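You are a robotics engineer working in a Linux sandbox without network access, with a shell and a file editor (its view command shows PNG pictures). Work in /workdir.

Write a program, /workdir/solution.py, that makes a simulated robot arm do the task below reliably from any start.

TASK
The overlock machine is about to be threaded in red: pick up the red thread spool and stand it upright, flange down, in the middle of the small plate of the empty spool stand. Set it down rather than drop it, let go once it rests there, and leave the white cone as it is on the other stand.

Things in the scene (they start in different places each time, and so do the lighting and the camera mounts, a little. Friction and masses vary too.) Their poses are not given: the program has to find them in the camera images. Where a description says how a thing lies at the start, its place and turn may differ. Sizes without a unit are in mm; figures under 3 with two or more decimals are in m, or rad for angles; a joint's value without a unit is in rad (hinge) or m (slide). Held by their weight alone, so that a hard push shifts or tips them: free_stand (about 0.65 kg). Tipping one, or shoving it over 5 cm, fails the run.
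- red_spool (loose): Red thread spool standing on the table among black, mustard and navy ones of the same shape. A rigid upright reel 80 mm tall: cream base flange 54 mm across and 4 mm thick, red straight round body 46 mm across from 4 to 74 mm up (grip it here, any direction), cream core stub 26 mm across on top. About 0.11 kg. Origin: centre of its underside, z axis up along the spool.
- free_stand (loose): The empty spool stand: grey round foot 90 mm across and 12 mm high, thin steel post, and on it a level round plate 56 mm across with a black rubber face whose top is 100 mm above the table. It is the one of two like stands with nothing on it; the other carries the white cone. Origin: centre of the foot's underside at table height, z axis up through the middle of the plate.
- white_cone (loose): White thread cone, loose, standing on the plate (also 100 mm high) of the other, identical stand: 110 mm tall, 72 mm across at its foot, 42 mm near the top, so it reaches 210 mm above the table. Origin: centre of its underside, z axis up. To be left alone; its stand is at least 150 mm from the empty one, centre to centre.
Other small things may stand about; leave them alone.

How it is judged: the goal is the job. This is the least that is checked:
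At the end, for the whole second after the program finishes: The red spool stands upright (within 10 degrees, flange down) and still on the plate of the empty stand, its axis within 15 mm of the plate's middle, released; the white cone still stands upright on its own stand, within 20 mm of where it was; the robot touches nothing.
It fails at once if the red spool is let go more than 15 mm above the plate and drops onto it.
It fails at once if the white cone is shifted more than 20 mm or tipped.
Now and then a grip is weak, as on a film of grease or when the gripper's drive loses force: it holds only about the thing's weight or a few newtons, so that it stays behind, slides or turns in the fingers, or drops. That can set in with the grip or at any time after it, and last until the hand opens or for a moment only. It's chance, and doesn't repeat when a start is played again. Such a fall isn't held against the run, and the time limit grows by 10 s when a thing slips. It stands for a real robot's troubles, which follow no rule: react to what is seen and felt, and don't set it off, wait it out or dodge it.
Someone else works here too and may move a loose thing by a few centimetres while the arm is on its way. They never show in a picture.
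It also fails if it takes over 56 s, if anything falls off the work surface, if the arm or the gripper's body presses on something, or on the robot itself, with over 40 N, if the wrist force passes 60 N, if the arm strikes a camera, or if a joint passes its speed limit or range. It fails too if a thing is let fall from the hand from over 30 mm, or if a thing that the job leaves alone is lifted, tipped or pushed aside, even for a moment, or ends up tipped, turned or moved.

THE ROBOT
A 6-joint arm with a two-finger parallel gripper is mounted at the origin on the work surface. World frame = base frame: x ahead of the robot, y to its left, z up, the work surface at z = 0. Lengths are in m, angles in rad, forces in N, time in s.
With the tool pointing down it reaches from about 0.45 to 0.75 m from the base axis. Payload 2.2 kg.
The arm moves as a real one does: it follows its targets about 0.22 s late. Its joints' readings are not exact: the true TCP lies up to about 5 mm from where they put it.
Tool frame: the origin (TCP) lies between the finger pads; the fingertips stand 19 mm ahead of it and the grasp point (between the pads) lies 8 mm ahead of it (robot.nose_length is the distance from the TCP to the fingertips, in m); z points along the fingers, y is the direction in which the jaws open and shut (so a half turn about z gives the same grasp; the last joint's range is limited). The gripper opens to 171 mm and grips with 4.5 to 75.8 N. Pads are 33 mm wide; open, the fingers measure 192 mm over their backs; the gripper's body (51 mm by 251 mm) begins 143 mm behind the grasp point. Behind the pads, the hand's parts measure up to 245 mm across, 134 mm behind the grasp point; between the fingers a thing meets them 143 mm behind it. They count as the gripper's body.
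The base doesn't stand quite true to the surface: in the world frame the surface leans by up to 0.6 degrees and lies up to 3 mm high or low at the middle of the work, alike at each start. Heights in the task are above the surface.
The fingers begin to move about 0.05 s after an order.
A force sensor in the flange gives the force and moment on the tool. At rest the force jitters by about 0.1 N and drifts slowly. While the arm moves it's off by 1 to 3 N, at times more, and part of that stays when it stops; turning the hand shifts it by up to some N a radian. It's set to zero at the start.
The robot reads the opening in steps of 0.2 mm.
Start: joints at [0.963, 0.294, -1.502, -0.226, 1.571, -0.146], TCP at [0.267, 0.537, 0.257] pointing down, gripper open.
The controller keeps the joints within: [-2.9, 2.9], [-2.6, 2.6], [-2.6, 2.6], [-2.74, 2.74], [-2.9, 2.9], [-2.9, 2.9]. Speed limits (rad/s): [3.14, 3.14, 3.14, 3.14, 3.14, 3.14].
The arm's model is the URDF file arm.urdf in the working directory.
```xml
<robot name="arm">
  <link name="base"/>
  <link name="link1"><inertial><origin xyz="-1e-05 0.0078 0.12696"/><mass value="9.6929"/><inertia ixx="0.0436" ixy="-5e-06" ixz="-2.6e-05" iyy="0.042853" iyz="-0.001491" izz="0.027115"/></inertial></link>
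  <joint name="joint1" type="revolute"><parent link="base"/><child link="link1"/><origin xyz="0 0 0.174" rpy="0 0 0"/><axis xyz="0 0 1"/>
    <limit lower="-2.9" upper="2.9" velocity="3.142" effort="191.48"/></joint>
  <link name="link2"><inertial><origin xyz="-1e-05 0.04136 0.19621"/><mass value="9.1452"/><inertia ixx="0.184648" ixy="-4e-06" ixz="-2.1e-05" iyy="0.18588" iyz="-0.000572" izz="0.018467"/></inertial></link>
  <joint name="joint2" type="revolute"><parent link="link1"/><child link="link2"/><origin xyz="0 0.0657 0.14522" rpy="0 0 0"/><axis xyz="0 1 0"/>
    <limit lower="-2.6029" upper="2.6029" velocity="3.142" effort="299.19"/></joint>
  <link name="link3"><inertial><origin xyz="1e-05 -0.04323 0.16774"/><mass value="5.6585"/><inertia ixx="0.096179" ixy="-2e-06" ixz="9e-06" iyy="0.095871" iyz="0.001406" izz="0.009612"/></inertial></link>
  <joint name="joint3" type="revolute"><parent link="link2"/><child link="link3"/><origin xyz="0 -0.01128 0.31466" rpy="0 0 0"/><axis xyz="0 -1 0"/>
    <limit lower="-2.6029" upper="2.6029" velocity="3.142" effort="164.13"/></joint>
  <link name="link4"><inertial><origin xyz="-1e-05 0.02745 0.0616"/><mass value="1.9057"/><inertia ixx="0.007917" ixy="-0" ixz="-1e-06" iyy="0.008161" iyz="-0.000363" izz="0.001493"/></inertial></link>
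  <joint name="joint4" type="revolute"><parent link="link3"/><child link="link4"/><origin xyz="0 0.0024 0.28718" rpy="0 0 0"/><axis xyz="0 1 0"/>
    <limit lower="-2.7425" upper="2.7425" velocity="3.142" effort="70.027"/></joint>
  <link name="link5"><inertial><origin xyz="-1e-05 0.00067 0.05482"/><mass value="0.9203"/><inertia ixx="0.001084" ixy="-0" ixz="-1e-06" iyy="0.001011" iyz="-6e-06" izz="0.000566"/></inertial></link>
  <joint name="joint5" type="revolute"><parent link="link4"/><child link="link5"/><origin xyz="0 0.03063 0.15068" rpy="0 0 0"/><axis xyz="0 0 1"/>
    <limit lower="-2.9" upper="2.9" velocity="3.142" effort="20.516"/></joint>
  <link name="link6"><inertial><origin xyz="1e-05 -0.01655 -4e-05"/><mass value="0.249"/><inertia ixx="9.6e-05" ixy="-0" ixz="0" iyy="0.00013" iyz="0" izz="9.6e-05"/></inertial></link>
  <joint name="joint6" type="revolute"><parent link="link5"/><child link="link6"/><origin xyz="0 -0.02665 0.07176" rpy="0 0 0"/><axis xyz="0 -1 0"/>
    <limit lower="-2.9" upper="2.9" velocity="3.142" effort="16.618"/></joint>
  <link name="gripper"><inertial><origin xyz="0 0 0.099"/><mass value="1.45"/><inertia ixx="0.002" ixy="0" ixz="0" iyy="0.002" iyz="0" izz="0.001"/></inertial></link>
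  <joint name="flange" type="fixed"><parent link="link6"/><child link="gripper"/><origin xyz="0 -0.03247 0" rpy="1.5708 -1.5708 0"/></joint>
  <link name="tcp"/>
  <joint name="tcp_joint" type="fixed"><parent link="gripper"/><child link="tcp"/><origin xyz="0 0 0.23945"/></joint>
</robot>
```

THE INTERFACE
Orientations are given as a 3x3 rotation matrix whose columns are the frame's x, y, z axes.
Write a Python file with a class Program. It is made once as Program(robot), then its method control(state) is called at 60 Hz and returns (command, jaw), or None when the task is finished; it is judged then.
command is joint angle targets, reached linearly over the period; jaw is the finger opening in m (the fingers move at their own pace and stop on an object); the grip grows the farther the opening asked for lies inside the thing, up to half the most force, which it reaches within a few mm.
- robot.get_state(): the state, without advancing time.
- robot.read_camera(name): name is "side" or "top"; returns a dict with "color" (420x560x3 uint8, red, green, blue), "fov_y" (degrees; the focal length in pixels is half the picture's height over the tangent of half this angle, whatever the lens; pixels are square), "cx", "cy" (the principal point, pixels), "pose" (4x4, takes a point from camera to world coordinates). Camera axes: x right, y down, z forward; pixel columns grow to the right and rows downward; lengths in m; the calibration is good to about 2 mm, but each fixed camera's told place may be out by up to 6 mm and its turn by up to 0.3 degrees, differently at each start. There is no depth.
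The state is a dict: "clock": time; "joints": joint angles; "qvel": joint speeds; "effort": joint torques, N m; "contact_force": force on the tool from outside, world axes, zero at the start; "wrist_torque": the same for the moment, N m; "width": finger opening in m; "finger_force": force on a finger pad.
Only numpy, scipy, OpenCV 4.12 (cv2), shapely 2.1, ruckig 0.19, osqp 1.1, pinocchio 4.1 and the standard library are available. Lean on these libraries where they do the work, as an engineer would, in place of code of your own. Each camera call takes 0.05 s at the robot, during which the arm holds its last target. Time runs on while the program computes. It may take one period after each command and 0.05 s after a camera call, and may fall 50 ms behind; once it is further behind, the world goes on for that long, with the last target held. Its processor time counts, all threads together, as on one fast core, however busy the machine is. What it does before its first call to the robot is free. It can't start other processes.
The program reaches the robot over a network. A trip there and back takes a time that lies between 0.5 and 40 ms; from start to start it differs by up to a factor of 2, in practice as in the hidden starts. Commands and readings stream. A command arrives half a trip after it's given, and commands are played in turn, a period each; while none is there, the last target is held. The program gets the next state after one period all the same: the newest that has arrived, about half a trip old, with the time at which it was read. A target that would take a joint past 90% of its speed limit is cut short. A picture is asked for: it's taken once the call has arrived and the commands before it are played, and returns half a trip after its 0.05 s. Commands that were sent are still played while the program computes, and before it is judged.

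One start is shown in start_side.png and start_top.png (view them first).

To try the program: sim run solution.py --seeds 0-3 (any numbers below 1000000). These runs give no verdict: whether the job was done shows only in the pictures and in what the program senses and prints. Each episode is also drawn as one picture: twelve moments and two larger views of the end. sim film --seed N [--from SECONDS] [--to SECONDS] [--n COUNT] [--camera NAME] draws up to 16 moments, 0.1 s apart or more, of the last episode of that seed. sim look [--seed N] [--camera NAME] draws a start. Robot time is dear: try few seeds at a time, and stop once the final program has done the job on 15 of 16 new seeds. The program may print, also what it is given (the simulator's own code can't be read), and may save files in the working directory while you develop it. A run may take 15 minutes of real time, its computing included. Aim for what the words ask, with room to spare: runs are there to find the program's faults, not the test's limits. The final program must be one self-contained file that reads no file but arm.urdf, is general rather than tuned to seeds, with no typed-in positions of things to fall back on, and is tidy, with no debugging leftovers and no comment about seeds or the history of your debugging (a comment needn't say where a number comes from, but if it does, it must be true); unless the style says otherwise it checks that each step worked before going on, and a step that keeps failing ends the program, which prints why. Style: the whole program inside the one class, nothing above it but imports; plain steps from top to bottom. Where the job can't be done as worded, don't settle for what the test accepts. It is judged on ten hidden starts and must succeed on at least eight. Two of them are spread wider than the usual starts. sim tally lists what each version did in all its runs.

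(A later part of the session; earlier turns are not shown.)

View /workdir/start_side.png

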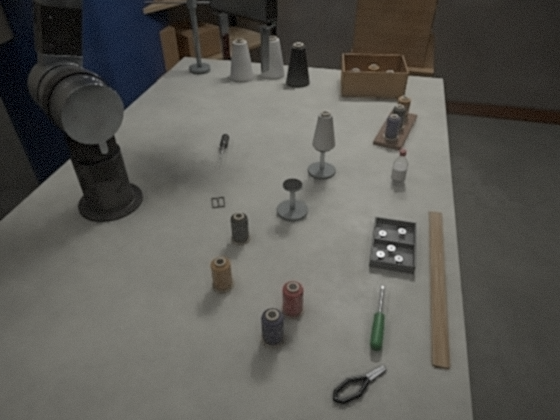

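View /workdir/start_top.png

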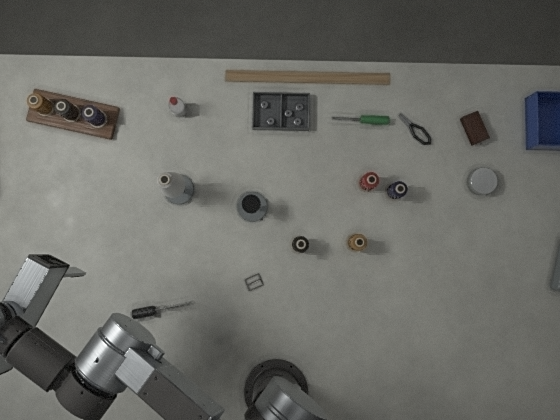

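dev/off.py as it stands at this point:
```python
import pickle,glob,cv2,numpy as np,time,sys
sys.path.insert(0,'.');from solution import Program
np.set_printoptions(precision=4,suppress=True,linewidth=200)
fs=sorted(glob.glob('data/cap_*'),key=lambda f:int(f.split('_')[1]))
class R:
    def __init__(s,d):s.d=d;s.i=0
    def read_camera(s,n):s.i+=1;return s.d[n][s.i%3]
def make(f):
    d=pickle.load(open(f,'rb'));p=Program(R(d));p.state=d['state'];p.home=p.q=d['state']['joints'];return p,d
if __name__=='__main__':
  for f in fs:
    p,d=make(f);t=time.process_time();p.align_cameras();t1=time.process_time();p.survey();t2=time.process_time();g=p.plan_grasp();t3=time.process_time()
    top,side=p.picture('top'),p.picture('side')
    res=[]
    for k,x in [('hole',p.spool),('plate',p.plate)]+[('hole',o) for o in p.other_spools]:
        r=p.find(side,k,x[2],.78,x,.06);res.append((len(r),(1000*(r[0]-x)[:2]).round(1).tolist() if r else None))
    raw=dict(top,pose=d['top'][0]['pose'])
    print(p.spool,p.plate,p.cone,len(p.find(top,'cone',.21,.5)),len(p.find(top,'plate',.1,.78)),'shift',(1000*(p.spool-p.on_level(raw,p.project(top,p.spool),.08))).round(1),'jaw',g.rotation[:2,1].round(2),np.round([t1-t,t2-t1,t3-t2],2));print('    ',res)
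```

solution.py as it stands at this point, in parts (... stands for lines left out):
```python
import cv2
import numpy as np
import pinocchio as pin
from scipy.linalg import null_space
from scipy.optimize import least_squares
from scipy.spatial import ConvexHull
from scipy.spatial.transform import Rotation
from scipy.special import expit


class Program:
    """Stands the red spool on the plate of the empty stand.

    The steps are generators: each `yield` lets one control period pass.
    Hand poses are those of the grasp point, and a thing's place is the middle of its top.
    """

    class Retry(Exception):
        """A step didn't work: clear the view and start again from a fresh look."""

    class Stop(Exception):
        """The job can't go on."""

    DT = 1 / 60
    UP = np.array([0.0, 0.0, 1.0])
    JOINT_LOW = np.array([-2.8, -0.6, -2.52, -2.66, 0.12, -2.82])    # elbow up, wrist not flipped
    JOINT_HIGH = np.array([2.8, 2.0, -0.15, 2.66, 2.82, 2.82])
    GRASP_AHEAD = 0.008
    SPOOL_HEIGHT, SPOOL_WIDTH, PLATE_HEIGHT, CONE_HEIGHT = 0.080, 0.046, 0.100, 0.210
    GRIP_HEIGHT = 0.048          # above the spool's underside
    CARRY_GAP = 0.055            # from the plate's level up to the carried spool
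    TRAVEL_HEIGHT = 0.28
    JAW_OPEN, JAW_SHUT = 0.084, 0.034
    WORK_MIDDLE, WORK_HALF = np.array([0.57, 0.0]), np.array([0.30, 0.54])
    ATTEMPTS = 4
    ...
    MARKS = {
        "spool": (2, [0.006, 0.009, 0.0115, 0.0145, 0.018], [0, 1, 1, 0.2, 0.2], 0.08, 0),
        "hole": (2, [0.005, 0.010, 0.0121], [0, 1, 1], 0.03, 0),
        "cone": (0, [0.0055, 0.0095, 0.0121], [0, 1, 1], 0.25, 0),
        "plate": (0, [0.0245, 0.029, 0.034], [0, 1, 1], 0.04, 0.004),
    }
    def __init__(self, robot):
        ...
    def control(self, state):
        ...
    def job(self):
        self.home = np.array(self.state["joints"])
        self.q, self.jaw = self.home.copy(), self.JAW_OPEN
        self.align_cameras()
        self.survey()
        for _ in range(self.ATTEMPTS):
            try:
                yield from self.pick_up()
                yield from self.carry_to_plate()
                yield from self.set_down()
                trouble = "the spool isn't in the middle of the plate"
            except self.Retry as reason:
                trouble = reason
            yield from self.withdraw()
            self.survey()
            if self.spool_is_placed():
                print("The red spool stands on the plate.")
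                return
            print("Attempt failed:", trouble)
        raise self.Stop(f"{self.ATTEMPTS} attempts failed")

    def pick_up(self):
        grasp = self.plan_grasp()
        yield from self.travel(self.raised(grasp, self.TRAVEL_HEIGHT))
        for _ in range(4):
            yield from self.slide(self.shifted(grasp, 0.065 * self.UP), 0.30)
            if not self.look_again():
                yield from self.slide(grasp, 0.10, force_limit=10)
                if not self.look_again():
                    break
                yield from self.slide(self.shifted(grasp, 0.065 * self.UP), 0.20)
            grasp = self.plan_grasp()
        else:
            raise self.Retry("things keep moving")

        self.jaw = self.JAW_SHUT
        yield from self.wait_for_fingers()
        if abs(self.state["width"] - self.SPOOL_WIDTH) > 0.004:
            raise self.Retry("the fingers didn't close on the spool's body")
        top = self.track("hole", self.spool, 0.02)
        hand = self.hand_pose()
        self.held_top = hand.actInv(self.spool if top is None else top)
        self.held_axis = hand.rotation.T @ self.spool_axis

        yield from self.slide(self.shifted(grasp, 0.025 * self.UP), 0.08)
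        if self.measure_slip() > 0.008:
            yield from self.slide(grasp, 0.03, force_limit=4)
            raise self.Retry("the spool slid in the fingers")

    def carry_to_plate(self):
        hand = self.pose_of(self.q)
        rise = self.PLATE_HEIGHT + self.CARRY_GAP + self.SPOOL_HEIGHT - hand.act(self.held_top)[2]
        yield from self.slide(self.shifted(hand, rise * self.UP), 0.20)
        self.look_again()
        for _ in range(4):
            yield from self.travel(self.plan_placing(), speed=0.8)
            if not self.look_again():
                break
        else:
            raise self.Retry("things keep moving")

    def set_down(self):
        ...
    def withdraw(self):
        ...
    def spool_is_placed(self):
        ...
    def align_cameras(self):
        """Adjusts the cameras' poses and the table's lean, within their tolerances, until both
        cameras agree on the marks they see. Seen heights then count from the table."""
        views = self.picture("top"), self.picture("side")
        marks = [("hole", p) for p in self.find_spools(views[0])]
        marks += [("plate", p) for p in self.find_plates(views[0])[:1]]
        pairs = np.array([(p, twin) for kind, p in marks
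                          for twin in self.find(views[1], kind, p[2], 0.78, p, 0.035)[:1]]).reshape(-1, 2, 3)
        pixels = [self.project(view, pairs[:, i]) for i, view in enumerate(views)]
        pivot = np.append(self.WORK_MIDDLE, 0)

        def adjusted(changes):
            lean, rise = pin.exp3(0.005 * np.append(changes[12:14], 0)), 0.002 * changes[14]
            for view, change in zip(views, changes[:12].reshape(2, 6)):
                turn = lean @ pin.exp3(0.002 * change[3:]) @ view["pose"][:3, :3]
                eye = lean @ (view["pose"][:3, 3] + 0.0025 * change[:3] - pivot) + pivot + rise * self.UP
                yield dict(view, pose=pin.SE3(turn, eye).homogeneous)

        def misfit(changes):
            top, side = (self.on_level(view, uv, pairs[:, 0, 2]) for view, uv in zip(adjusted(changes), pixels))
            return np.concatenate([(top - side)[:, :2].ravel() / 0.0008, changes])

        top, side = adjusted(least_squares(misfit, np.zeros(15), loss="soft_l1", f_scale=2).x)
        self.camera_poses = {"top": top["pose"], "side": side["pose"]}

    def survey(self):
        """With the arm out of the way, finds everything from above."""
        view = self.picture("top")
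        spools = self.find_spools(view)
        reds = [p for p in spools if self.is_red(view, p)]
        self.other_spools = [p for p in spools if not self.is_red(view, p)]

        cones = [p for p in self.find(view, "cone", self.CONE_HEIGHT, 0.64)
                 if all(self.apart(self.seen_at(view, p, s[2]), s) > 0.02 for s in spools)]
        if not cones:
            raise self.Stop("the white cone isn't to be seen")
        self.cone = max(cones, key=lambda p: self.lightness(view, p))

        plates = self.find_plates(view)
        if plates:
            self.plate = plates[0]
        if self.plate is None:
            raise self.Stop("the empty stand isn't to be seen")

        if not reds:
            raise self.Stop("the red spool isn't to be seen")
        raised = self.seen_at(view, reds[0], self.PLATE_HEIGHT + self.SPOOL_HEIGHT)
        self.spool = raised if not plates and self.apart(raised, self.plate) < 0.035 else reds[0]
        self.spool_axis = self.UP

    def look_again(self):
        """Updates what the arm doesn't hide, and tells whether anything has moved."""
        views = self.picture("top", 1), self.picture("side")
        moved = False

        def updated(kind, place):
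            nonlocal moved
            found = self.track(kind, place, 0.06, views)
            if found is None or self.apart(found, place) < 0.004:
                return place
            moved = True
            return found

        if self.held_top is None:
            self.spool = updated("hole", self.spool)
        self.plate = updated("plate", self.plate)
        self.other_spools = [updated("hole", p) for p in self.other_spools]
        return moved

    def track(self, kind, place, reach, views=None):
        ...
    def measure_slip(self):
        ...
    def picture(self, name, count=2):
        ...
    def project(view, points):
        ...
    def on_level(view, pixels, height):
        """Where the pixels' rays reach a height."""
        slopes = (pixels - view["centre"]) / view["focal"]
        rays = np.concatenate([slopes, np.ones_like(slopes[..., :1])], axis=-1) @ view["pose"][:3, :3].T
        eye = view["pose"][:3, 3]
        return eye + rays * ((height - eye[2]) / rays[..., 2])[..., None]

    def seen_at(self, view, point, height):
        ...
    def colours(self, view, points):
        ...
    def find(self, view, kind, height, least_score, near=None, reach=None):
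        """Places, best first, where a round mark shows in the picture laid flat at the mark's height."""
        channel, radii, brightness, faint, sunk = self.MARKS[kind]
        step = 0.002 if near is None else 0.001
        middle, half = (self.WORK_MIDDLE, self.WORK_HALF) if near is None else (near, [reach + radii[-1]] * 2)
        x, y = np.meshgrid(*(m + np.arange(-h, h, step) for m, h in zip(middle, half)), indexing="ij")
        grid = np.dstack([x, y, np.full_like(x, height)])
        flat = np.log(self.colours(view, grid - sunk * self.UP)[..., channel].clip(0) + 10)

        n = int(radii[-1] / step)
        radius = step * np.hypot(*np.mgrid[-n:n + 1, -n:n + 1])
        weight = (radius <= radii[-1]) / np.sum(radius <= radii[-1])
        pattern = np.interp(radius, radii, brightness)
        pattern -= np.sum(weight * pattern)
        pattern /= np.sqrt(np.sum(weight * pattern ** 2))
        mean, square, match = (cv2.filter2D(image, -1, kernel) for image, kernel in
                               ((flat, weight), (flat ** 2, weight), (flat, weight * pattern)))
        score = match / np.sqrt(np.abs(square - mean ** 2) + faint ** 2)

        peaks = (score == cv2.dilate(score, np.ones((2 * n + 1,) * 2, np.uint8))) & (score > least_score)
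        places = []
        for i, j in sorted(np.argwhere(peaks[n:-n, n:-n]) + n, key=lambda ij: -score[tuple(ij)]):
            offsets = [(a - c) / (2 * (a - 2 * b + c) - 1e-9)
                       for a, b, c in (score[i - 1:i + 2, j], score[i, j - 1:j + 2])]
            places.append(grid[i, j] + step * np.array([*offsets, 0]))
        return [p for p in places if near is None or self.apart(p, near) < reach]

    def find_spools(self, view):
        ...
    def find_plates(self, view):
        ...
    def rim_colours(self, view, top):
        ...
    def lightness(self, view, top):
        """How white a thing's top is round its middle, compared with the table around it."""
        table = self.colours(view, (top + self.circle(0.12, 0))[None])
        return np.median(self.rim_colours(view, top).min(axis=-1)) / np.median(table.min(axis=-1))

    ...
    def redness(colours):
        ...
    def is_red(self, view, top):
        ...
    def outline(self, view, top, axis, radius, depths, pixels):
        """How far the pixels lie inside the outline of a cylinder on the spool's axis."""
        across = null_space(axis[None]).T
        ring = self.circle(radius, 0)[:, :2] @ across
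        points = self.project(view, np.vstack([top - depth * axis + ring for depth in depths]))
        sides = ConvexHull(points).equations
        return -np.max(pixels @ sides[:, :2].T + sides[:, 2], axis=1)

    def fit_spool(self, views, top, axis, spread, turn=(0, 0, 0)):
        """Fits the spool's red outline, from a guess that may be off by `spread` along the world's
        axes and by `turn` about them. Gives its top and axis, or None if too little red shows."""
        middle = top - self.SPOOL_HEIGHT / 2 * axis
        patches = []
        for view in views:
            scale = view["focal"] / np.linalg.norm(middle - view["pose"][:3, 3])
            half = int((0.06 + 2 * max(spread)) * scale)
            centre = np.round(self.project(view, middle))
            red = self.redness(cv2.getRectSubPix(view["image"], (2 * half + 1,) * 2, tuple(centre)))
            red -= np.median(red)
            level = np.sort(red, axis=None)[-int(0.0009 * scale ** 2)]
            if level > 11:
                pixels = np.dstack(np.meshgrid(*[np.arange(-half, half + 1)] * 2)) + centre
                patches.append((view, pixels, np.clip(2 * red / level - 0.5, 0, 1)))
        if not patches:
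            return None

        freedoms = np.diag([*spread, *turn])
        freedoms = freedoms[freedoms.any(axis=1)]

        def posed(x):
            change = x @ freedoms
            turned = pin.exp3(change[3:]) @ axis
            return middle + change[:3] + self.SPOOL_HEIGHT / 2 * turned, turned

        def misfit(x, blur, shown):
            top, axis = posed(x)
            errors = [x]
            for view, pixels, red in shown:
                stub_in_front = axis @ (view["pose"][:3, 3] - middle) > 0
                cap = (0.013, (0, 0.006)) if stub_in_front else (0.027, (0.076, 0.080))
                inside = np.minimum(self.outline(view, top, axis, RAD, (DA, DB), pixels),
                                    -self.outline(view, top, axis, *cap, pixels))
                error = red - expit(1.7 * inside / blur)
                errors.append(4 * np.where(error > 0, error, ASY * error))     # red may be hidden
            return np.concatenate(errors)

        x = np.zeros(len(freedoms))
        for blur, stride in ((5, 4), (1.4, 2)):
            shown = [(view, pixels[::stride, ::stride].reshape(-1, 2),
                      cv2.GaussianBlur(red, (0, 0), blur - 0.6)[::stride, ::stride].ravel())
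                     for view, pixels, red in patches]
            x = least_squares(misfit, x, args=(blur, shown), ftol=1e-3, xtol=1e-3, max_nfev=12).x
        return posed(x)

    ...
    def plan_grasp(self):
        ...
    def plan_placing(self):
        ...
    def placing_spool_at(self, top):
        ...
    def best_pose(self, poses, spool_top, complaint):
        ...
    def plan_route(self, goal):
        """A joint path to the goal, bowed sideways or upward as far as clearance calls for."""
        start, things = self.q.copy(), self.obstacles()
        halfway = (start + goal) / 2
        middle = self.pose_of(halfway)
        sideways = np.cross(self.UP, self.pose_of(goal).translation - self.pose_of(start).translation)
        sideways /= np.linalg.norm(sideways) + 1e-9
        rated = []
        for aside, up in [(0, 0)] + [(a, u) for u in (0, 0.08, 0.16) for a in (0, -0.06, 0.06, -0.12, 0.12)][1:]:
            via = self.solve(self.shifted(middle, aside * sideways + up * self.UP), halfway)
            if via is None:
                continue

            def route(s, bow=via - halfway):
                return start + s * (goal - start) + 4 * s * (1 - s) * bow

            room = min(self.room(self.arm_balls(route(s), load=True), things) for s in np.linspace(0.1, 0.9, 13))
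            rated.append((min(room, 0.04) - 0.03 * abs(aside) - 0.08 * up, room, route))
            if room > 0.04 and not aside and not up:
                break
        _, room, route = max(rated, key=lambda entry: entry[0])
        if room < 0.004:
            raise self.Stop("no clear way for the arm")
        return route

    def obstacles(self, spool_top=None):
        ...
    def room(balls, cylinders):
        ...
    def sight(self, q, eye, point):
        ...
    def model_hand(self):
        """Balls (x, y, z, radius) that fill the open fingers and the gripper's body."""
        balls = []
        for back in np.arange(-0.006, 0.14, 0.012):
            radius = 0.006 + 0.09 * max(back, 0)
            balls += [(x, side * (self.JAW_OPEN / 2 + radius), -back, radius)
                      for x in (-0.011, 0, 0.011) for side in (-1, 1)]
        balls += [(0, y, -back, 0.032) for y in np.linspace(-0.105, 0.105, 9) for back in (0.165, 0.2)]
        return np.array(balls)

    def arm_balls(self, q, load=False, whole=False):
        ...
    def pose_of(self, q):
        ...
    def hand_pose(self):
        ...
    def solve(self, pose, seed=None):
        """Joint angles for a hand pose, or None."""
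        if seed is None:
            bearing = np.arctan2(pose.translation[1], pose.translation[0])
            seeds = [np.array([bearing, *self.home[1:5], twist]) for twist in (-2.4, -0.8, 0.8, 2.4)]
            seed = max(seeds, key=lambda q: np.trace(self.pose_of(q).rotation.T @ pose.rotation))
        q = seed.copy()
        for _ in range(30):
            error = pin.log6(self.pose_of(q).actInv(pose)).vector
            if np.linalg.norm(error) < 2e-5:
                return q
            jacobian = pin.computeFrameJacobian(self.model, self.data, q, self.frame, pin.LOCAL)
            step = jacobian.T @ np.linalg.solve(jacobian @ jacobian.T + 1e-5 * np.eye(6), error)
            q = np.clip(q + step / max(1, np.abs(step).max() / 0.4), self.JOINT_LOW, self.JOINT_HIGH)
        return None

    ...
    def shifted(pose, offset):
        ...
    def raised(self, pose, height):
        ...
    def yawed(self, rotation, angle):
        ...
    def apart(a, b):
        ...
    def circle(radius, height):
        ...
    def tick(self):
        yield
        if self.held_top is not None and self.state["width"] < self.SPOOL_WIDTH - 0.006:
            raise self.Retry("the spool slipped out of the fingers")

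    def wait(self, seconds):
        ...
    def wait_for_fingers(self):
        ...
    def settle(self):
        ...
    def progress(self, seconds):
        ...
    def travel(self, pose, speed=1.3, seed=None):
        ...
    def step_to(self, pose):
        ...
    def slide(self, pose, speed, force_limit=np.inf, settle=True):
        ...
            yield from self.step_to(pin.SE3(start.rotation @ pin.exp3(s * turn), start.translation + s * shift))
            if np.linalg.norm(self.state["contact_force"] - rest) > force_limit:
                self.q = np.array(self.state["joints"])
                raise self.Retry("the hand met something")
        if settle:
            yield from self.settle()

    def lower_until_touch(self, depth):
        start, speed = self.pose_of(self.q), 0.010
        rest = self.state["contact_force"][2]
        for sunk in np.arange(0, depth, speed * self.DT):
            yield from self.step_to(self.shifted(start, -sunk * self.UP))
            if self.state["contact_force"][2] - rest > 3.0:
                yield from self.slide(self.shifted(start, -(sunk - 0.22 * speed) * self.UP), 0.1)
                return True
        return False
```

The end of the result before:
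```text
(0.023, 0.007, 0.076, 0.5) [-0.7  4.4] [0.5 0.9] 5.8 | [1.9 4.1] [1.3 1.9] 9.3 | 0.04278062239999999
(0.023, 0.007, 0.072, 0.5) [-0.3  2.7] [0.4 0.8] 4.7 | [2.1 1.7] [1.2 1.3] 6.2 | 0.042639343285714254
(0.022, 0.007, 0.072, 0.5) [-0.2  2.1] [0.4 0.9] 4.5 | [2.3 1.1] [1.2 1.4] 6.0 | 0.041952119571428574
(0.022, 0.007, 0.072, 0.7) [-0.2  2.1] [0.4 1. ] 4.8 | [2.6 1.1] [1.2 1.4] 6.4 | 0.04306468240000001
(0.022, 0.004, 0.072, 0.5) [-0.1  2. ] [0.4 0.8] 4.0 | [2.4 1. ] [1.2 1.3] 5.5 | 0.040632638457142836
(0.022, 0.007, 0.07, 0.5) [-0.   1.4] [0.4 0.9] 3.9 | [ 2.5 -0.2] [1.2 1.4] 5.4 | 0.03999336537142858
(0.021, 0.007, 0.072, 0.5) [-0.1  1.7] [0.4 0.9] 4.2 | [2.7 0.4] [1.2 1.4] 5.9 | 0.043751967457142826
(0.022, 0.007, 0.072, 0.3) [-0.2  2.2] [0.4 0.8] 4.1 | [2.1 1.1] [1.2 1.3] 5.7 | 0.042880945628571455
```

```bash
cd /workdir; cat > solution.py <<'E'
import cv2
import numpy as np
import pinocchio as pin
from scipy.linalg import null_space
from scipy.optimize import least_squares
from scipy.spatial import ConvexHull
from scipy.special import expit


class Program:
    """Stands the red spool on the plate of the empty stand.

    The steps are generators: each `yield` lets one control period pass.
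    Hand poses are those of the grasp point. A thing's place is the middle of its top,
    and the spool's axis points from its flange to its top.
    """

    class Retry(Exception):
        """A step didn't work, and the hand can be opened: clear the view and start afresh."""

    class Stop(Exception):
        """The job can't go on."""

    DT = 1 / 60
    LAG = 0.22
    UP = np.array([0.0, 0.0, 1.0])
    JOINT_LOW = np.array([-2.8, -0.6, -2.52, -1.7, 0.15, -2.82])      # elbow up, wrist not flipped
    JOINT_HIGH = np.array([2.8, 2.0, -0.20, 1.7, 2.82, 2.82])
    GRASP_AHEAD = 0.008
    SPOOL_HEIGHT, SPOOL_WIDTH, PLATE_HEIGHT, CONE_HEIGHT = 0.080, 0.046, 0.100, 0.210
    GRIP_DEPTH = 0.040           # from the spool's top to the grasp point
    HOVER = 0.080                # the hand's height over a grip before and after it
    CARRY_GAP = 0.060            # from the plate's level up to the carried spool
    JAW_OPEN, JAW_SHUT = 0.084, 0.034
    SEARCH_MIDDLE, SEARCH_HALF = np.array([0.57, 0.0]), np.array([0.30, 0.54])
    ATTEMPTS = 4

    # Round marks: colour channel, radii, brightness at those radii, the contrast that counts
    # as faint, and how far below the thing's top the mark appears (the plate shows its rim too).
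    MARKS = {
        "spool": (2, [0.006, 0.009, 0.0115, 0.0145, 0.018], [0, 1, 1, 0.2, 0.2], 0.08, 0),
        "hole": (2, [0.005, 0.010, 0.0121], [0, 1, 1], 0.03, 0),
        "cone": (0, [0.0055, 0.0095, 0.0121], [0, 1, 1], 0.25, 0),
        "plate": (0, [0.0245, 0.029, 0.034], [0, 1, 1], 0.04, 0.004),
    }

    def __init__(self, robot):
        self.robot = robot
        self.model = pin.buildModelFromUrdf("arm.urdf")
        tcp = self.model.frames[self.model.getFrameId("tcp")]
        grasp = tcp.placement * pin.SE3(np.eye(3), self.GRASP_AHEAD * self.UP)
        self.frame = self.model.addFrame(pin.Frame("grasp", tcp.parentJoint, grasp, pin.FrameType.OP_FRAME))
        self.data = self.model.createData()
        self.hand_balls = self.model_hand()
        self.camera_poses = {}
        self.spool = self.spool_axis = self.plate = self.cone = None
        self.other_spools = []
        self.held_top = self.held_axis = None      # of the held spool, in the hand's frame
        self.force = np.zeros(3)
        self.steps = self.job()

    def control(self, state):
        self.state = state
        self.force = 0.6 * self.force + 0.4 * np.asarray(state["contact_force"])
        try:
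            next(self.steps)
        except StopIteration:
            return None
        except self.Stop as reason:
            print("Stopped:", reason)
            return None
        return self.q.copy(), self.jaw

    # ---------------------------------------------------------------- the job

    def job(self):
        self.home = np.array(self.state["joints"])
        self.q, self.jaw = self.home.copy(), self.JAW_OPEN
        self.align_cameras()
        self.survey()
        for _ in range(self.ATTEMPTS):
            try:
                yield from self.reach_spool()
                yield from self.grip_and_lift()
                yield from self.carry_to_plate()
                yield from self.set_down()
                trouble = "the spool isn't in the middle of the plate"
            except self.Retry as reason:
                trouble = reason
            yield from self.withdraw()
            self.survey()
            if self.spool_is_placed():
                print(f"The red spool stands {1000 * self.apart(self.spool, self.plate):.0f} mm from the plate's middle.")
                return
            print("Attempt failed:", trouble)
        raise self.Stop(f"{self.ATTEMPTS} attempts failed")

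    def reach_spool(self):
        """Puts the open fingers round the spool, following it if it's moved meanwhile."""
        for _ in range(4):
            grasp = self.plan_grasp()
            hover = self.lifted(grasp, self.HOVER)
            yield from self.travel(self.solve(hover, self.solve(grasp)))
            if self.look_again():
                continue
            if (yield from self.slide(grasp, 0.10, force_limit=7)):
                raise self.Retry("the hand met something on its way down")
            if not self.look_again():
                return
            yield from self.slide(hover, 0.20)
        raise self.Retry("things keep moving")

    def grip_and_lift(self):
        table = 0.0
        if self.spool_lies() and (yield from self.lower_until_touch(0.024, 0.015)):
            table = np.min(self.arm_balls(self.q) @ [0, 0, 1, -1])
            yield from self.slide(self.lifted(self.pose_of(self.q), 0.004), 0.05)

        self.jaw = self.JAW_SHUT
        yield from self.wait_for_fingers()
        if abs(self.state["width"] - self.SPOOL_WIDTH) > 0.004:
            raise self.Retry("the fingers didn't close on the spool's body")
        self.look_at_spool(self.pictures())
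        grasp = self.pose_of(self.q)
        self.held_top = grasp.actInv(self.spool + table * self.UP)
        self.held_axis = grasp.rotation.T @ self.spool_axis

        before = self.measure_sag()
        yield from self.slide(self.lifted(grasp, 0.022), 0.08)
        after = self.measure_sag()
        if before is not None and after is not None and after - before > 0.008:
            yield from self.slide(grasp, 0.03, force_limit=3)
            raise self.Retry("the spool slid in the fingers")

    def carry_to_plate(self):
        """Brings the spool upright over the plate, following the stand if it's moved meanwhile."""
        hand = self.pose_of(self.q)
        yield from self.slide(self.lifted(hand, self.carry_height() - hand.translation[2]), 0.22)
        self.look_again()
        for _ in range(4):
            yield from self.travel(self.plan_placing(), speed=0.9)
            if not self.look_again():
                break
        else:
            raise self.Stop("the stand keeps moving")
        if not self.plate_seen:
            yield from self.look_at_plate_from_above()

    def look_at_plate_from_above(self):
        """Swings the arm out of the top camera's way for a look at the plate, and back over it."""
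        yield from self.slide(self.lifted(self.pose_of(self.q), 0.08), 0.25)
        swings = [self.q + [angle, 0, 0, 0, 0, 0] for angle in (-0.3, 0.3, -0.45, 0.45, -0.6)]
        yield from self.travel(next((q for q in swings if self.sight(q, "top", self.plate) > 0.06), swings[-1]))
        self.look_again()
        if not self.plate_seen:
            raise self.Stop("the empty stand isn't to be seen")
        yield from self.travel(self.plan_placing(), speed=0.9)

    def set_down(self):
        """Lowers the spool until it rests in the middle of the plate."""
        resting = self.plate + self.SPOOL_HEIGHT * self.UP
        sag = self.measure_sag()
        if sag is not None:
            self.held_top = self.held_top - sag * self.held_axis
            yield from self.slide(self.lifted(self.pose_of(self.q), 0.012 - self.height_over(resting)),
                                  0.08, force_limit=5)
        for corrections_left in (2, 1, 0):
            felt = yield from self.lower_until_touch(max(self.height_over(resting), 0) + 0.014, 0.010)
            if not felt:
                # In a weak grip the spool comes to rest unfelt, and the fingers slide down past it.
                sag = self.measure_sag()
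                if sag is None or abs(self.height_over(resting) - sag) > 0.008:
                    raise self.Stop("the spool doesn't come to rest on the plate")
                return
            top = self.see_standing(self.pictures(), resting)
            if top is None or self.apart(top, resting) < 0.003 or not corrections_left:
                return
            clear = self.lifted(self.pose_of(self.q), 0.004)
            self.held_top = self.pose_of(self.q).actInv(top)
            yield from self.slide(clear, 0.04, settle=False)
            yield from self.slide(self.shifted(clear, resting - top), 0.04)

    def withdraw(self):
        self.held_top = self.held_axis = None
        self.jaw = self.JAW_OPEN
        yield from self.wait_for_fingers()
        hand = self.pose_of(self.q)
        rise = min(self.HOVER, self.carry_height() + 0.03 - hand.translation[2])
        yield from self.slide(self.lifted(hand, max(rise, 0)), 0.25)
        yield from self.travel(self.home)

    def spool_is_placed(self):
        time_to_improve = self.state["clock"] < 32
        on_plate = self.spool[2] > self.PLATE_HEIGHT + self.SPOOL_HEIGHT / 2
        return on_plate and self.apart(self.spool, self.plate) < (0.006 if time_to_improve else 0.011)

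    def spool_lies(self):
        return self.spool_axis[2] < 0.7

    def carry_height(self):
        return self.PLATE_HEIGHT + self.CARRY_GAP + self.SPOOL_HEIGHT - self.GRIP_DEPTH

    def height_over(self, point):
        """How far the held spool's top is above a point."""
        return self.pose_of(self.q).act(self.held_top)[2] - point[2]

    # ---------------------------------------------------------------- what is where

    def align_cameras(self):
        """Adjusts the cameras' poses and the table's lean, within their tolerances, until both
        cameras agree on the marks they see. Seen heights then count from the table."""
        views = self.pictures()
        marks = [("hole", p) for p in self.find_spools(views[0])]
        marks += [("plate", p) for p in self.find_plates(views[0])[:1]]
        pairs = np.array([(p, twin) for kind, p in marks
                          for twin in self.find(views[1], kind, p[2], 0.78, p, 0.035)[:1]]).reshape(-1, 2, 3)
        pixels = [self.project(view, pairs[:, i]) for i, view in enumerate(views)]
        pivot = np.append(self.SEARCH_MIDDLE, 0)

        def adjusted(changes):
            lean, rise = pin.exp3(0.005 * np.append(changes[12:14], 0)), 0.002 * changes[14]
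            for view, change in zip(views, changes[:12].reshape(2, 6)):
                turn = lean @ pin.exp3(0.002 * change[3:]) @ view["pose"][:3, :3]
                eye = lean @ (view["pose"][:3, 3] + 0.0025 * change[:3] - pivot) + pivot + rise * self.UP
                yield dict(view, pose=pin.SE3(turn, eye).homogeneous)

        def misfit(changes):
            top, side = (self.on_level(view, uv, pairs[:, 0, 2]) for view, uv in zip(adjusted(changes), pixels))
            return np.concatenate([(top - side)[:, :2].ravel() / 0.0008, changes])

        best = least_squares(misfit, np.zeros(15), loss="soft_l1", f_scale=2).x
        self.camera_poses = {view["name"]: view["pose"] for view in adjusted(best)}

    def survey(self):
        """With the arm out of the way, finds everything from above."""
        view = self.picture("top")
        spools = self.find_spools(view)
        reds = [p for p in spools if self.is_red(view, p)]
        self.other_spools = [p for p in spools if not self.is_red(view, p)]

        cones = [p for p in self.find(view, "cone", self.CONE_HEIGHT, 0.64)
                 if all(self.apart(self.seen_at(view, p, s[2]), s) > 0.02 for s in spools)]
        if not cones:
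            raise self.Stop("the white cone isn't to be seen")
        self.cone = max(cones, key=lambda p: self.lightness(view, p))

        plates = self.find_plates(view)
        if plates:
            self.plate = plates[0]
        if self.plate is None:
            raise self.Stop("the empty stand isn't to be seen")

        if reds:
            raised = self.seen_at(view, reds[0], self.PLATE_HEIGHT + self.SPOOL_HEIGHT)
            on_plate = not plates and self.apart(raised, self.plate) < 0.035
            self.spool, self.spool_axis = raised if on_plate else reds[0], self.UP
        else:
            self.spool, self.spool_axis = self.find_fallen_spool([view, self.picture("side")])

    def find_fallen_spool(self, views):
        grid = self.level_grid(self.SEARCH_MIDDLE, self.SEARCH_HALF, 0.025, 0.004)
        red = self.redness(self.colours(views[0], grid))
        smooth = cv2.GaussianBlur(red, (0, 0), 3)
        peak = np.unravel_index(smooth.argmax(), smooth.shape)
        blob = grid[(red > smooth.max() / 2) & (np.linalg.norm(grid - grid[peak], axis=-1) < 0.06)]
        if len(blob) < 60:
            raise self.Stop("the red spool isn't to be seen")
        middle, along = blob.mean(axis=0), np.linalg.eigh(np.cov(blob.T))[1][:, -1]

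        fits = []
        for axis in (along - 0.057 * self.UP, -along - 0.057 * self.UP):      # the flange props up its end
            axis = axis / np.linalg.norm(axis)
            fits.append(self.fit_spool(views, middle + 0.039 * axis, axis, (0.01, 0.01, 0.002), (0.02, 0.02, 0.5)))
        if any(fit is None for fit in fits):
            raise self.Stop("the red spool isn't to be seen")
        return max(fits, key=lambda fit: self.flange_shows(views[0], *fit))

    def look_again(self):
        """Updates what the arm doesn't hide, and tells whether anything has moved."""
        views = self.pictures()
        before = [self.spool, self.plate, *self.other_spools]
        if self.held_top is None:
            self.look_at_spool(views)
        plate = self.track(views, "plate", self.plate, 0.07)
        self.plate_seen = plate is not None
        if self.plate_seen:
            self.plate = plate
        for i, place in enumerate(self.other_spools):
            found = self.track(views, "hole", place, 0.045)
            if found is not None:
                self.other_spools[i] = found
        after = [self.spool, self.plate, *self.other_spools]
        return max(map(self.apart, before, after)) > 0.005

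    def look_at_spool(self, views):
        if self.spool_lies():
            fit = self.fit_spool(self.clear_views(views, self.spool - self.GRIP_DEPTH * self.spool_axis, 0.02),
                                 self.spool, self.spool_axis, (0.015, 0.015, 0), (0, 0, 0.1))
            if fit is not None and self.apart(fit[0], self.spool) > 0.008:
                self.spool, self.spool_axis = fit
        else:
            top = self.see_standing(views, self.spool)
            if top is not None:
                self.spool = top

    def see_standing(self, views, guess):
        """The top of the red spool, upright at a known height: by its outline, then more exactly by its hole."""
        fit = self.fit_spool(self.clear_views(views, guess, 0), guess, self.UP, (0.02, 0.02, 0))
        if fit is None:
            return None
        hole = self.track(views, "hole", fit[0], 0.010)
        return fit[0] if hole is None else hole

    def measure_sag(self):
        """How much lower than reckoned the held spool is seen, or None if it isn't seen."""
        hand = self.pose_of(self.q)
        top, axis = hand.act(self.held_top), hand.rotation @ self.held_axis
        views = self.clear_views(self.pictures(), top - self.GRIP_DEPTH * axis, 0)
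        if not any(view["name"] == "side" for view in views):
            return None
        fit = self.fit_spool(views, top, axis, (0.003, 0.003, 0.02))
        return None if fit is None else top[2] - fit[0][2]

    def track(self, views, kind, place, reach):
        """Finds a mark near its last place, at the same height, or gives None."""
        for view in self.clear_views(views, place, 0.6 * self.MARKS[kind][1][-1]):
            for found in self.find(view, kind, place[2], 0.78, place, reach):
                return found
        return None

    def clear_views(self, views, point, margin):
        return [view for view in views if self.sight(self.q, view["name"], point) > margin]

    # ---------------------------------------------------------------- pictures

    def pictures(self):
        return [self.picture("top"), self.picture("side")]

    def picture(self, name):
        shot = self.robot.read_camera(name)
        return {"name": name,
                "image": shot["color"].astype(np.float32),
                "focal": shot["color"].shape[0] / 2 / np.tan(np.radians(shot["fov_y"]) / 2),
                "centre": np.array([shot["cx"], shot["cy"]]),
                "pose": self.camera_poses.get(name, np.array(shot["pose"]))}

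    @staticmethod
    def project(view, points):
        local = (points - view["pose"][:3, 3]) @ view["pose"][:3, :3]
        return local[..., :2] / local[..., 2:] * view["focal"] + view["centre"]

    @staticmethod
    def on_level(view, pixels, height):
        """Where the pixels' rays reach a height."""
        slopes = (pixels - view["centre"]) / view["focal"]
        rays = np.concatenate([slopes, np.ones_like(slopes[..., :1])], axis=-1) @ view["pose"][:3, :3].T
        eye = view["pose"][:3, 3]
        return eye + rays * ((height - eye[2]) / rays[..., 2])[..., None]

    def seen_at(self, view, point, height):
        return self.on_level(view, self.project(view, point), height)

    @staticmethod
    def level_grid(middle, half, height, step):
        x, y = np.meshgrid(*(m + np.arange(-h, h, step) for m, h in zip(middle, half)), indexing="ij")
        return np.dstack([x, y, np.full_like(x, height)])

    def colours(self, view, grid):
        pixels = self.project(view, grid).astype(np.float32)
        return cv2.remap(view["image"], pixels, None, cv2.INTER_CUBIC, borderMode=cv2.BORDER_REPLICATE)

    def find(self, view, kind, height, least_score, near=None, reach=None):
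        """Places, best first, where a round mark shows in the picture laid flat at the mark's height."""
        channel, radii, brightness, faint, sunk = self.MARKS[kind]
        if near is None:
            middle, half, step = self.SEARCH_MIDDLE, self.SEARCH_HALF, 0.002
        else:
            middle, half, step = near, [reach + radii[-1]] * 2, radii[-1] / 18
        grid = self.level_grid(middle, half, height, step)
        flat = np.log(self.colours(view, grid - sunk * self.UP)[..., channel].clip(0) + 10)

        n = round(radii[-1] / step)
        radius = step * np.hypot(*np.mgrid[-n:n + 1, -n:n + 1])
        weight = (radius <= radii[-1]) / np.sum(radius <= radii[-1])
        pattern = np.interp(radius, radii, brightness)
        pattern -= np.sum(weight * pattern)
        pattern /= np.sqrt(np.sum(weight * pattern ** 2))
        mean, square, match = (cv2.filter2D(image, -1, kernel) for image, kernel in
                               ((flat, weight), (flat ** 2, weight), (flat, weight * pattern)))
        score = match / np.sqrt(np.abs(square - mean ** 2) + faint ** 2)

        peaks = (score == cv2.dilate(score, np.ones((2 * n + 1,) * 2, np.uint8))) & (score > least_score)
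        places = []
        for i, j in sorted(np.argwhere(peaks[n:-n, n:-n]) + n, key=lambda ij: -score[tuple(ij)]):
            offsets = [(a - c) / (2 * (a - 2 * b + c) - 1e-9)
                       for a, b, c in (score[i - 1:i + 2, j], score[i, j - 1:j + 2])]
            places.append(grid[i, j] + step * np.array([*offsets, 0]))
        return [p for p in places if near is None or self.apart(p, near) < reach]

    def find_spools(self, view):
        rough = self.find(view, "spool", self.SPOOL_HEIGHT, 0.62)
        return [p for near in rough for p in self.find(view, "hole", near[2], 0.7, near, 0.006)[:1]]

    def find_plates(self, view):
        return [p for p in self.find(view, "plate", self.PLATE_HEIGHT, 0.75) if self.lightness(view, p) < 0.55]

    def rim_colours(self, view, top):
        return self.colours(view, (top - 0.005 * self.UP + self.circle(0.018, self.UP))[None])

    def lightness(self, view, top):
        """How white a thing's top is round its middle, compared with the table around it."""
        table = self.colours(view, (top + self.circle(0.12, self.UP))[None])
        return np.median(self.rim_colours(view, top).min(axis=-1)) / np.median(table.min(axis=-1))

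    @staticmethod
    def redness(colours):
        red, green, blue = np.moveaxis(colours, -1, 0)
        return np.minimum(red - green, red - 2 * green + blue)

    def is_red(self, view, top):
        rim = self.rim_colours(view, top)
        return np.median(self.redness(rim) / rim.sum(axis=-1)) > 0.06

    def flange_shows(self, view, top, axis):
        """How creamy a lying spool is where its flange should stand out beside the stub's width."""
        across = np.cross(self.UP, axis)
        rim = np.array([side * np.sin(angle) * across + np.cos(angle) * self.UP
                        for side in (-1, 1) for angle in np.linspace(0.6, 1.1, 6)])
        grid = top + 0.027 * rim[:, None] - np.linspace(0.072, 0.082, 6)[:, None] * axis
        _, green, blue = np.moveaxis(self.colours(view, grid), -1, 0)
        return np.mean(green - blue) + 0.05 * np.mean(green.max(axis=1))

    def outline(self, view, top, axis, radius, depths, pixels):
        """How far the pixels lie inside the outline of a cylinder on the spool's axis."""
        ring = self.circle(radius, axis)
        sides = ConvexHull(self.project(view, np.vstack([top - d * axis + ring for d in depths]))).equations
        return -np.max(pixels @ sides[:, :2].T + sides[:, 2], axis=1)

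    def fit_spool(self, views, top, axis, spread, turn=(0, 0, 0)):
        """Fits the spool's red outline, from a guess that may be off by `spread` along the world's
        axes and by `turn` about them. Gives its top and axis, or None if too little red shows."""
        middle = top - self.SPOOL_HEIGHT / 2 * axis
        patches = []
        for view in views:
            scale = view["focal"] / np.linalg.norm(middle - view["pose"][:3, 3])
            half = int((0.06 + 2 * max(spread)) * scale)
            centre = np.round(self.project(view, middle))
            red = self.redness(cv2.getRectSubPix(view["image"], (2 * half + 1,) * 2, tuple(centre)))
            red -= np.median(red)
            level = np.sort(red, axis=None)[-int(0.0009 * scale ** 2)]
            if level > 11:
                pixels = np.dstack(np.meshgrid(*[np.arange(-half, half + 1)] * 2)) + centre
                patches.append((view, pixels, np.clip(2 * red / level - 0.5, 0, 1)))
        if not patches:
            return None
        freedoms = np.diag([*spread, *turn])
        freedoms = freedoms[freedoms.any(axis=1)]

        def posed(x):
            change = x @ freedoms
            turned = pin.exp3(change[3:]) @ axis
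            return middle + change[:3] + self.SPOOL_HEIGHT / 2 * turned, turned

        def misfit(x, blur, shown):
            errors, pose = [x], posed(x)
            for view, pixels, red in shown:
                stub_in_front = axis @ (view["pose"][:3, 3] - middle) > 0
                cream_end = (0.013, (0, 0.006)) if stub_in_front else (0.027, (0.076, 0.080))
                inside = np.minimum(self.outline(view, *pose, 0.022, (0.006, 0.070), pixels),
                                    -self.outline(view, *pose, *cream_end, pixels))
                error = red - expit(1.7 * inside / blur)
                errors.append(np.where(error > 0, 4, 2) * error)      # missing red may just be hidden
            return np.concatenate(errors)

        x = np.zeros(len(freedoms))
        for blur, stride in ((5, 4), (1.4, 2)):
            shown = [(view, pixels[::stride, ::stride].reshape(-1, 2),
                      cv2.GaussianBlur(red, (0, 0), blur - 0.6)[::stride, ::stride].ravel())
                     for view, pixels, red in patches]
            x = least_squares(misfit, x, args=(blur, shown), ftol=1e-3, xtol=1e-3, max_nfev=12).x
        return posed(x)

    # ---------------------------------------------------------------- planning

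    def plan_grasp(self):
        """A standing spool is gripped from above. On a lying one the hand leans toward the top
        end, so that it still comes from above once the spool is turned upright."""
        point = self.spool - self.GRIP_DEPTH * self.spool_axis
        if not self.spool_lies():
            down = np.diag([1.0, -1.0, -1.0])
            choices = [(pin.SE3(turn, point), 0) for turn in self.all_yaws(down)]
        else:
            jaw = np.cross(self.UP, self.spool_axis)
            jaw /= np.linalg.norm(jaw)
            choices = []
            for side in (jaw, -jaw):
                down = np.column_stack([np.cross(side, -self.UP), side, -self.UP])
                choices += [(pin.SE3(pin.exp3(lean * jaw) @ down, point + 0.006 * self.UP), 0.02 * lean)
                            for lean in np.radians([15, 25, 35, 45])]
        return self.best_pose(choices, "there is no way to grip the spool")

    def plan_placing(self):
        """Joint angles that hold the spool upright over the plate."""
        resting = self.plate + self.SPOOL_HEIGHT * self.UP
        upright = pin.Quaternion.FromTwoVectors(self.held_axis, self.UP).matrix()
        choices = [(pin.SE3(turn, resting - turn @ self.held_top), 0) for turn in self.all_yaws(upright)]
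        pose = self.best_pose(choices, "there is no way to reach the plate")
        return self.solve(self.lifted(pose, self.CARRY_GAP), self.solve(pose))

    def best_pose(self, choices, complaint):
        """Of (pose, bonus) pairs, the pose that keeps best clear of things and leaves the spool in sight."""
        things, rated = self.obstacles(), []
        for pose, bonus in choices:
            q = self.solve(pose)
            rise = max(self.HOVER, self.carry_height() - pose.translation[2])
            if q is None or self.solve(self.lifted(pose, rise), q) is None:
                continue
            room = self.room(self.arm_balls(q), things)
            if room > 0.004:
                ray = self.camera_poses["side"][:3, 3] - pose.translation
                finger_in_front = abs(pose.rotation[:, 1] @ ray) / np.linalg.norm(ray)
                hidden = self.sight(q, "side", pose.translation) < 0
                cost = 0.015 * finger_in_front + 0.005 * hidden + 0.002 * np.linalg.norm(q - self.q)
                rated.append((min(room, 0.03) + bonus - cost, pose))
        if not rated:
            raise self.Stop(complaint)
        return max(rated, key=lambda entry: entry[0])[1]

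    def plan_route(self, goal):
        """A joint path to the goal, bowed sideways or upward as far as clearance calls for."""
        start, things = self.q.copy(), self.obstacles()
        halfway = (start + goal) / 2
        middle = self.pose_of(halfway)
        way = self.pose_of(goal).translation - self.pose_of(start).translation
        sideways = np.cross(self.UP, way) / (np.linalg.norm(way) + 1e-9)
        lowest = 0.3 * min(np.linalg.norm(way), 0.3) if self.held_top is None else 0
        rated = []
        for up in (lowest, lowest + 0.07, lowest + 0.14, 0):
            for aside in (0, -0.06, 0.06, -0.12, 0.12):
                via = self.solve(self.shifted(middle, aside * sideways + up * self.UP), halfway)
                if via is None:
                    continue

                def route(s, bow=via - halfway):
                    return start + s * (goal - start) + 4 * s * (1 - s) * bow

                rooms = np.array([self.room(self.arm_balls(route(s)), things) for s in np.linspace(0.06, 0.94, 16)])
                tightness = np.linalg.norm(np.maximum(0.04 - rooms, 0))
                if tightness < 0.005:
                    return route
                if rooms.min() > 0.004:
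                    rated.append((tightness + 0.1 * (abs(aside) + abs(up - lowest)), route))
        if not rated:
            raise self.Stop("there is no clear way for the arm")
        return min(rated, key=lambda entry: entry[0])[1]

    def obstacles(self):
        """Upright cylinders (x, y, radius, height): the robot's base, the other spools and the stands."""
        rows = [(0, 0, 0.10, 0.40)] + [(*p[:2], 0.025, p[2]) for p in self.other_spools]
        rows += [(*self.cone[:2], r, h) for r, h in ((0.036, 0.13), (0.031, 0.17), (0.025, self.CONE_HEIGHT))]
        rows += [(*self.cone[:2], 0.045, 0.012), (*self.plate[:2], 0.045, 0.012)]
        return np.array(rows + [(*self.plate[:2], 0.028, self.PLATE_HEIGHT)])

    @staticmethod
    def room(balls, cylinders):
        """The least distance from balls (x, y, z, radius) to the cylinders, and from the big ones to the table."""
        out = np.hypot(balls[:, None, 0] - cylinders[:, 0], balls[:, None, 1] - cylinders[:, 1]) - cylinders[:, 2]
        over = balls[:, None, 2] - cylinders[:, 3]
        gaps = np.hypot(np.maximum(out, 0), np.maximum(over, 0)) + np.minimum(np.maximum(out, over), 0)
        to_table = np.where(balls[:, 3] > 0.03, balls[:, 2] - 0.02, np.inf)
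        return np.min(np.minimum(gaps.min(axis=1), to_table) - balls[:, 3])

    def sight(self, q, camera, point):
        """How far the arm and the cone stay from the line between a camera and a point."""
        cone = [(*self.cone[:2], z, r) for z, r in ((0.12, 0.034), (0.16, 0.028), (0.195, 0.022))]
        balls = np.vstack([self.arm_balls(q, first_joint=2, with_spool=False), cone])
        ray = self.camera_poses[camera][:3, 3] - point
        ray /= np.linalg.norm(ray)
        offsets = balls[:, :3] - point
        return np.min(np.linalg.norm(offsets - np.maximum(offsets @ ray, 0)[:, None] * ray, axis=1) - balls[:, 3])

    def model_hand(self):
        """Balls (x, y, z, radius) that fill the open fingers and the gripper's body."""
        balls = []
        for back in np.arange(-0.005, 0.14, 0.012):
            radius = 0.006 + 0.09 * max(back, 0)
            balls += [(x, side * (self.JAW_OPEN / 2 + radius), -back, radius)
                      for x in (-0.012, 0, 0.012) for side in (-1, 1)]
        balls += [(0, y, -back, 0.034) for y in np.linspace(-0.105, 0.105, 9) for back in (0.165, 0.205)]
        return np.array(balls)

    def arm_balls(self, q, first_joint=4, with_spool=True):
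        hand, local = self.pose_of(q), self.hand_balls
        if with_spool and self.held_top is not None:
            local = np.vstack([local, [(*(self.held_top - d * self.held_axis), 0.03) for d in (0.02, 0.04, 0.065)]])
        joints = [self.data.oMi[i].translation for i in range(first_joint, 7)]
        links = np.vstack([np.linspace(a, b, 6) for a, b in zip(joints, joints[1:])])
        return np.vstack([np.c_[local[:, :3] @ hand.rotation.T + hand.translation, local[:, 3]],
                          np.c_[links, np.full(len(links), 0.07)]])

    # ---------------------------------------------------------------- geometry

    def pose_of(self, q):
        pin.framesForwardKinematics(self.model, self.data, q)
        return self.data.oMf[self.frame].copy()

    def solve(self, pose, seed=None):
        """Joint angles for a hand pose, or None."""
        if seed is None:
            bearing = np.arctan2(pose.translation[1], pose.translation[0])
            seeds = [np.array([bearing, *self.home[1:5], twist]) for twist in (-2.4, -0.8, 0.8, 2.4)]
            seed = max(seeds, key=lambda q: np.trace(self.pose_of(q).rotation.T @ pose.rotation))
        q = seed.copy()
        for _ in range(30):
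            error = pin.log6(self.pose_of(q).actInv(pose)).vector
            if np.linalg.norm(error) < 2e-5:
                return q
            jacobian = pin.computeFrameJacobian(self.model, self.data, q, self.frame, pin.LOCAL)
            step = jacobian.T @ np.linalg.solve(jacobian @ jacobian.T + 1e-5 * np.eye(6), error)
            q = np.clip(q + step / max(1, np.abs(step).max() / 0.4), self.JOINT_LOW, self.JOINT_HIGH)
        return None

    @staticmethod
    def shifted(pose, offset):
        return pin.SE3(pose.rotation, pose.translation + offset)

    def lifted(self, pose, rise):
        return self.shifted(pose, rise * self.UP)

    def all_yaws(self, rotation):
        return [pin.exp3(yaw * self.UP) @ rotation for yaw in np.radians(np.arange(0, 360, 10))]

    @staticmethod
    def apart(a, b):
        return np.linalg.norm(a[:2] - b[:2])

    @staticmethod
    def circle(radius, axis):
        angles = np.linspace(0, 2 * np.pi, 24, endpoint=False)
        return radius * np.c_[np.cos(angles), np.sin(angles)] @ null_space(axis[None]).T

    # ---------------------------------------------------------------- moving

    def tick(self):
        yield
        if self.held_top is not None and self.state["width"] < self.SPOOL_WIDTH - 0.008:
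            raise self.Retry("the spool slipped out of the fingers")

    def wait(self, seconds):
        for _ in range(round(seconds / self.DT)):
            yield from self.tick()

    def wait_for_fingers(self):
        yield from self.wait(0.2)
        for _ in range(20):
            width = self.state["width"]
            yield from self.wait(0.1)
            if abs(self.state["width"] - width) < 0.0003:
                break

    def progress(self, seconds):
        """A smooth run from 0 to 1, one value a period; its peak rate is about 1.9 times its mean."""
        t = np.linspace(0, 1, int(seconds / self.DT) + 2)[1:]
        return t ** 3 * (10 - 15 * t + 6 * t ** 2)

    def travel(self, goal, speed=1.4):
        """Moves to joint angles by a clear route; the wrist's joints may turn faster than `speed`."""
        route = self.plan_route(goal)
        slopes = 10 * np.diff([route(s) for s in np.linspace(0, 1, 11)], axis=0) * [1, 1, 1, 0.7, 0.7, 0.6]
        for s in self.progress(max(1.9 * np.abs(slopes).max() / speed, 0.8)):
            self.q = route(s)
            yield from self.tick()
        yield from self.wait(2 * self.LAG)

    def step_to(self, pose):
        q = self.solve(pose, self.q)
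        if q is None or np.abs(q - self.q).max() > 2.6 * self.DT:
            raise self.Stop("the arm can't follow a straight line here")
        self.q = q
        yield from self.tick()

    def slide(self, pose, speed, force_limit=np.inf, settle=True):
        """Moves straight to a pose. Tells whether it stopped short because the hand met something."""
        start, rest = self.pose_of(self.q), self.force
        shift = pose.translation - start.translation
        for s in self.progress(max(1.9 * np.linalg.norm(shift) / speed, 0.4)):
            yield from self.step_to(self.shifted(start, s * shift))
            if np.linalg.norm(self.force - rest) > force_limit:
                self.q = np.array(self.state["joints"])
                yield from self.wait(2 * self.LAG)
                yield from self.slide(self.lifted(self.pose_of(self.q), 0.004), 0.04)
                return True
        if settle:
            yield from self.wait(1.6 * self.LAG)
        return False

    def lower_until_touch(self, depth, speed):
        """Creeps down, at most by `depth`. Tells whether the hand was pushed back."""
        start, rest = self.pose_of(self.q), self.force[2]
        for sunk in np.arange(0, depth + self.LAG * speed, speed * self.DT):
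            yield from self.step_to(self.lifted(start, -sunk))
            if self.force[2] - rest > 2.5:
                yield from self.slide(self.lifted(start, self.LAG * speed - sunk), 0.1)
                return True
        yield from self.wait(self.LAG)
        return False
E
python3 - <<'E'
s=open('/workdir/dev/wrap.txt').read()
a=s.index("    def look_again");b=s.index("    def lower_until")
s=s[:a]+'''    def look_again(s):
        a=s.spool,s.plate; r=Base.look_again(s)
        if r or (not s.plate_seen and s.held_top is not None): s.say("look moved=",r,"plate_seen",s.plate_seen,(1000*(s.spool-a[0])[:2]).round(1),(1000*(s.plate-a[1])[:2]).round(1))
        return r
    def see_standing(s,v,g):
        r=Base.see_standing(s,v,g)
        if r is None or s.jaw<.05: s.say("standing",None if r is None else (1000*(r-g)[:2]).round(1), "jaw",s.pose_of(s.q).rotation[:2,1].round(2))
        return r
    def measure_sag(s,*a):
        r=Base.measure_sag(s,*a); s.say("sag mm",None if r is None else round(1000*r,1),"w",round(s.state["width"],4),"f",round(s.state["finger_force"],1)); return r
'''+s[b:]
open('/workdir/dev/wrap.txt','w').write(s)
E
cat > dev/p10.py <<'E'
import sys;sys.path.insert(0,'dev')
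from off import *
for f in fs:
    p,d=make(f);p.align_cameras();p.survey();a=p.spool.copy();t=time.process_time();m=p.look_again();print(p.cone[:2],len(p.other_spools),m,p.plate_seen,(1000*(p.spool-a)).round(1),round(time.process_time()-t,2))
# fallen
for f in sorted(glob.glob('data/run_*_90*')):
    log,pics=pickle.load(open(f,'rb'));v=[x for x in pics if x[1]=='top'][-1][2];v=dict(v,name='top',image=v['image'].astype(np.float32))
    t=time.process_time();top,ax=p.find_fallen_spool([v]);print(top,ax,p.flange_shows(v,top,ax),p.flange_shows(v,top-.078*ax,-ax),time.process_time()-t)
# planning over fallen spools, kinematics only
import pinocchio as pin, collections
rng=np.random.default_rng(0);cnt=collections.Counter();T=[]
def run(g):
    n=0
    for _ in g:n+=1
    return n/60
for f in fs:
    p,d=make(f);p.align_cameras();p.survey();p.state=dict(p.state,width=.046)
    for k in range(25):
        while 1:
            c=np.array([rng.uniform(.42,.74),rng.uniform(-.3,.35),.025])
            if min(p.apart(c,o) for o in p.other_spools+[p.cone,p.plate])>.085:break
        a=rng.uniform(0,6.28);ax=np.array([np.cos(a),np.sin(a),-.057]);ax/=np.linalg.norm(ax);p.spool,p.spool_axis=c+.04*ax,ax;p.q=p.home.copy();p.held_top=None;stage='grasp'
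        try:
            g=p.plan_grasp();stage='go';t=run(p.travel(p.solve(p.lifted(g,.08),p.solve(g))));run(p.slide(g,.1));p.held_top=g.actInv(p.spool);p.held_axis=g.rotation.T@ax
            stage='lift';run(p.slide(p.lifted(g,.2-g.translation[2]),.22));stage='place';q=p.plan_placing();stage='carry';t2=run(p.travel(q,.9));hid=p.sight(p.q,'side',p.plate)<.02 and p.sight(p.q,'top',p.plate)<.02;hs=p.sight(p.q,'side',p.pose_of(q).translation)<0
            stage='down';run(p.slide(p.lifted(p.pose_of(p.q),-.07),.08));stage='withdraw';t3=run(p.withdraw());cnt['ok']+=1;cnt['platehidden']+=hid;cnt['spoolhidden']+=hs;T.append((t,t2,t3))
        except Program.Stop as e:
            cnt[stage+': '+str(e)]+=1;print(stage,c[:2].round(2),ax[:2].round(1),'r',round(np.hypot(*c[:2]),2),'near',round(min(p.apart(c,o) for o in p.other_spools+[p.cone,p.plate]),3),p.plate[:2].round(2))
print(cnt,np.mean(T,0),np.max(T,0))
E
python3 dev/p10.py
```

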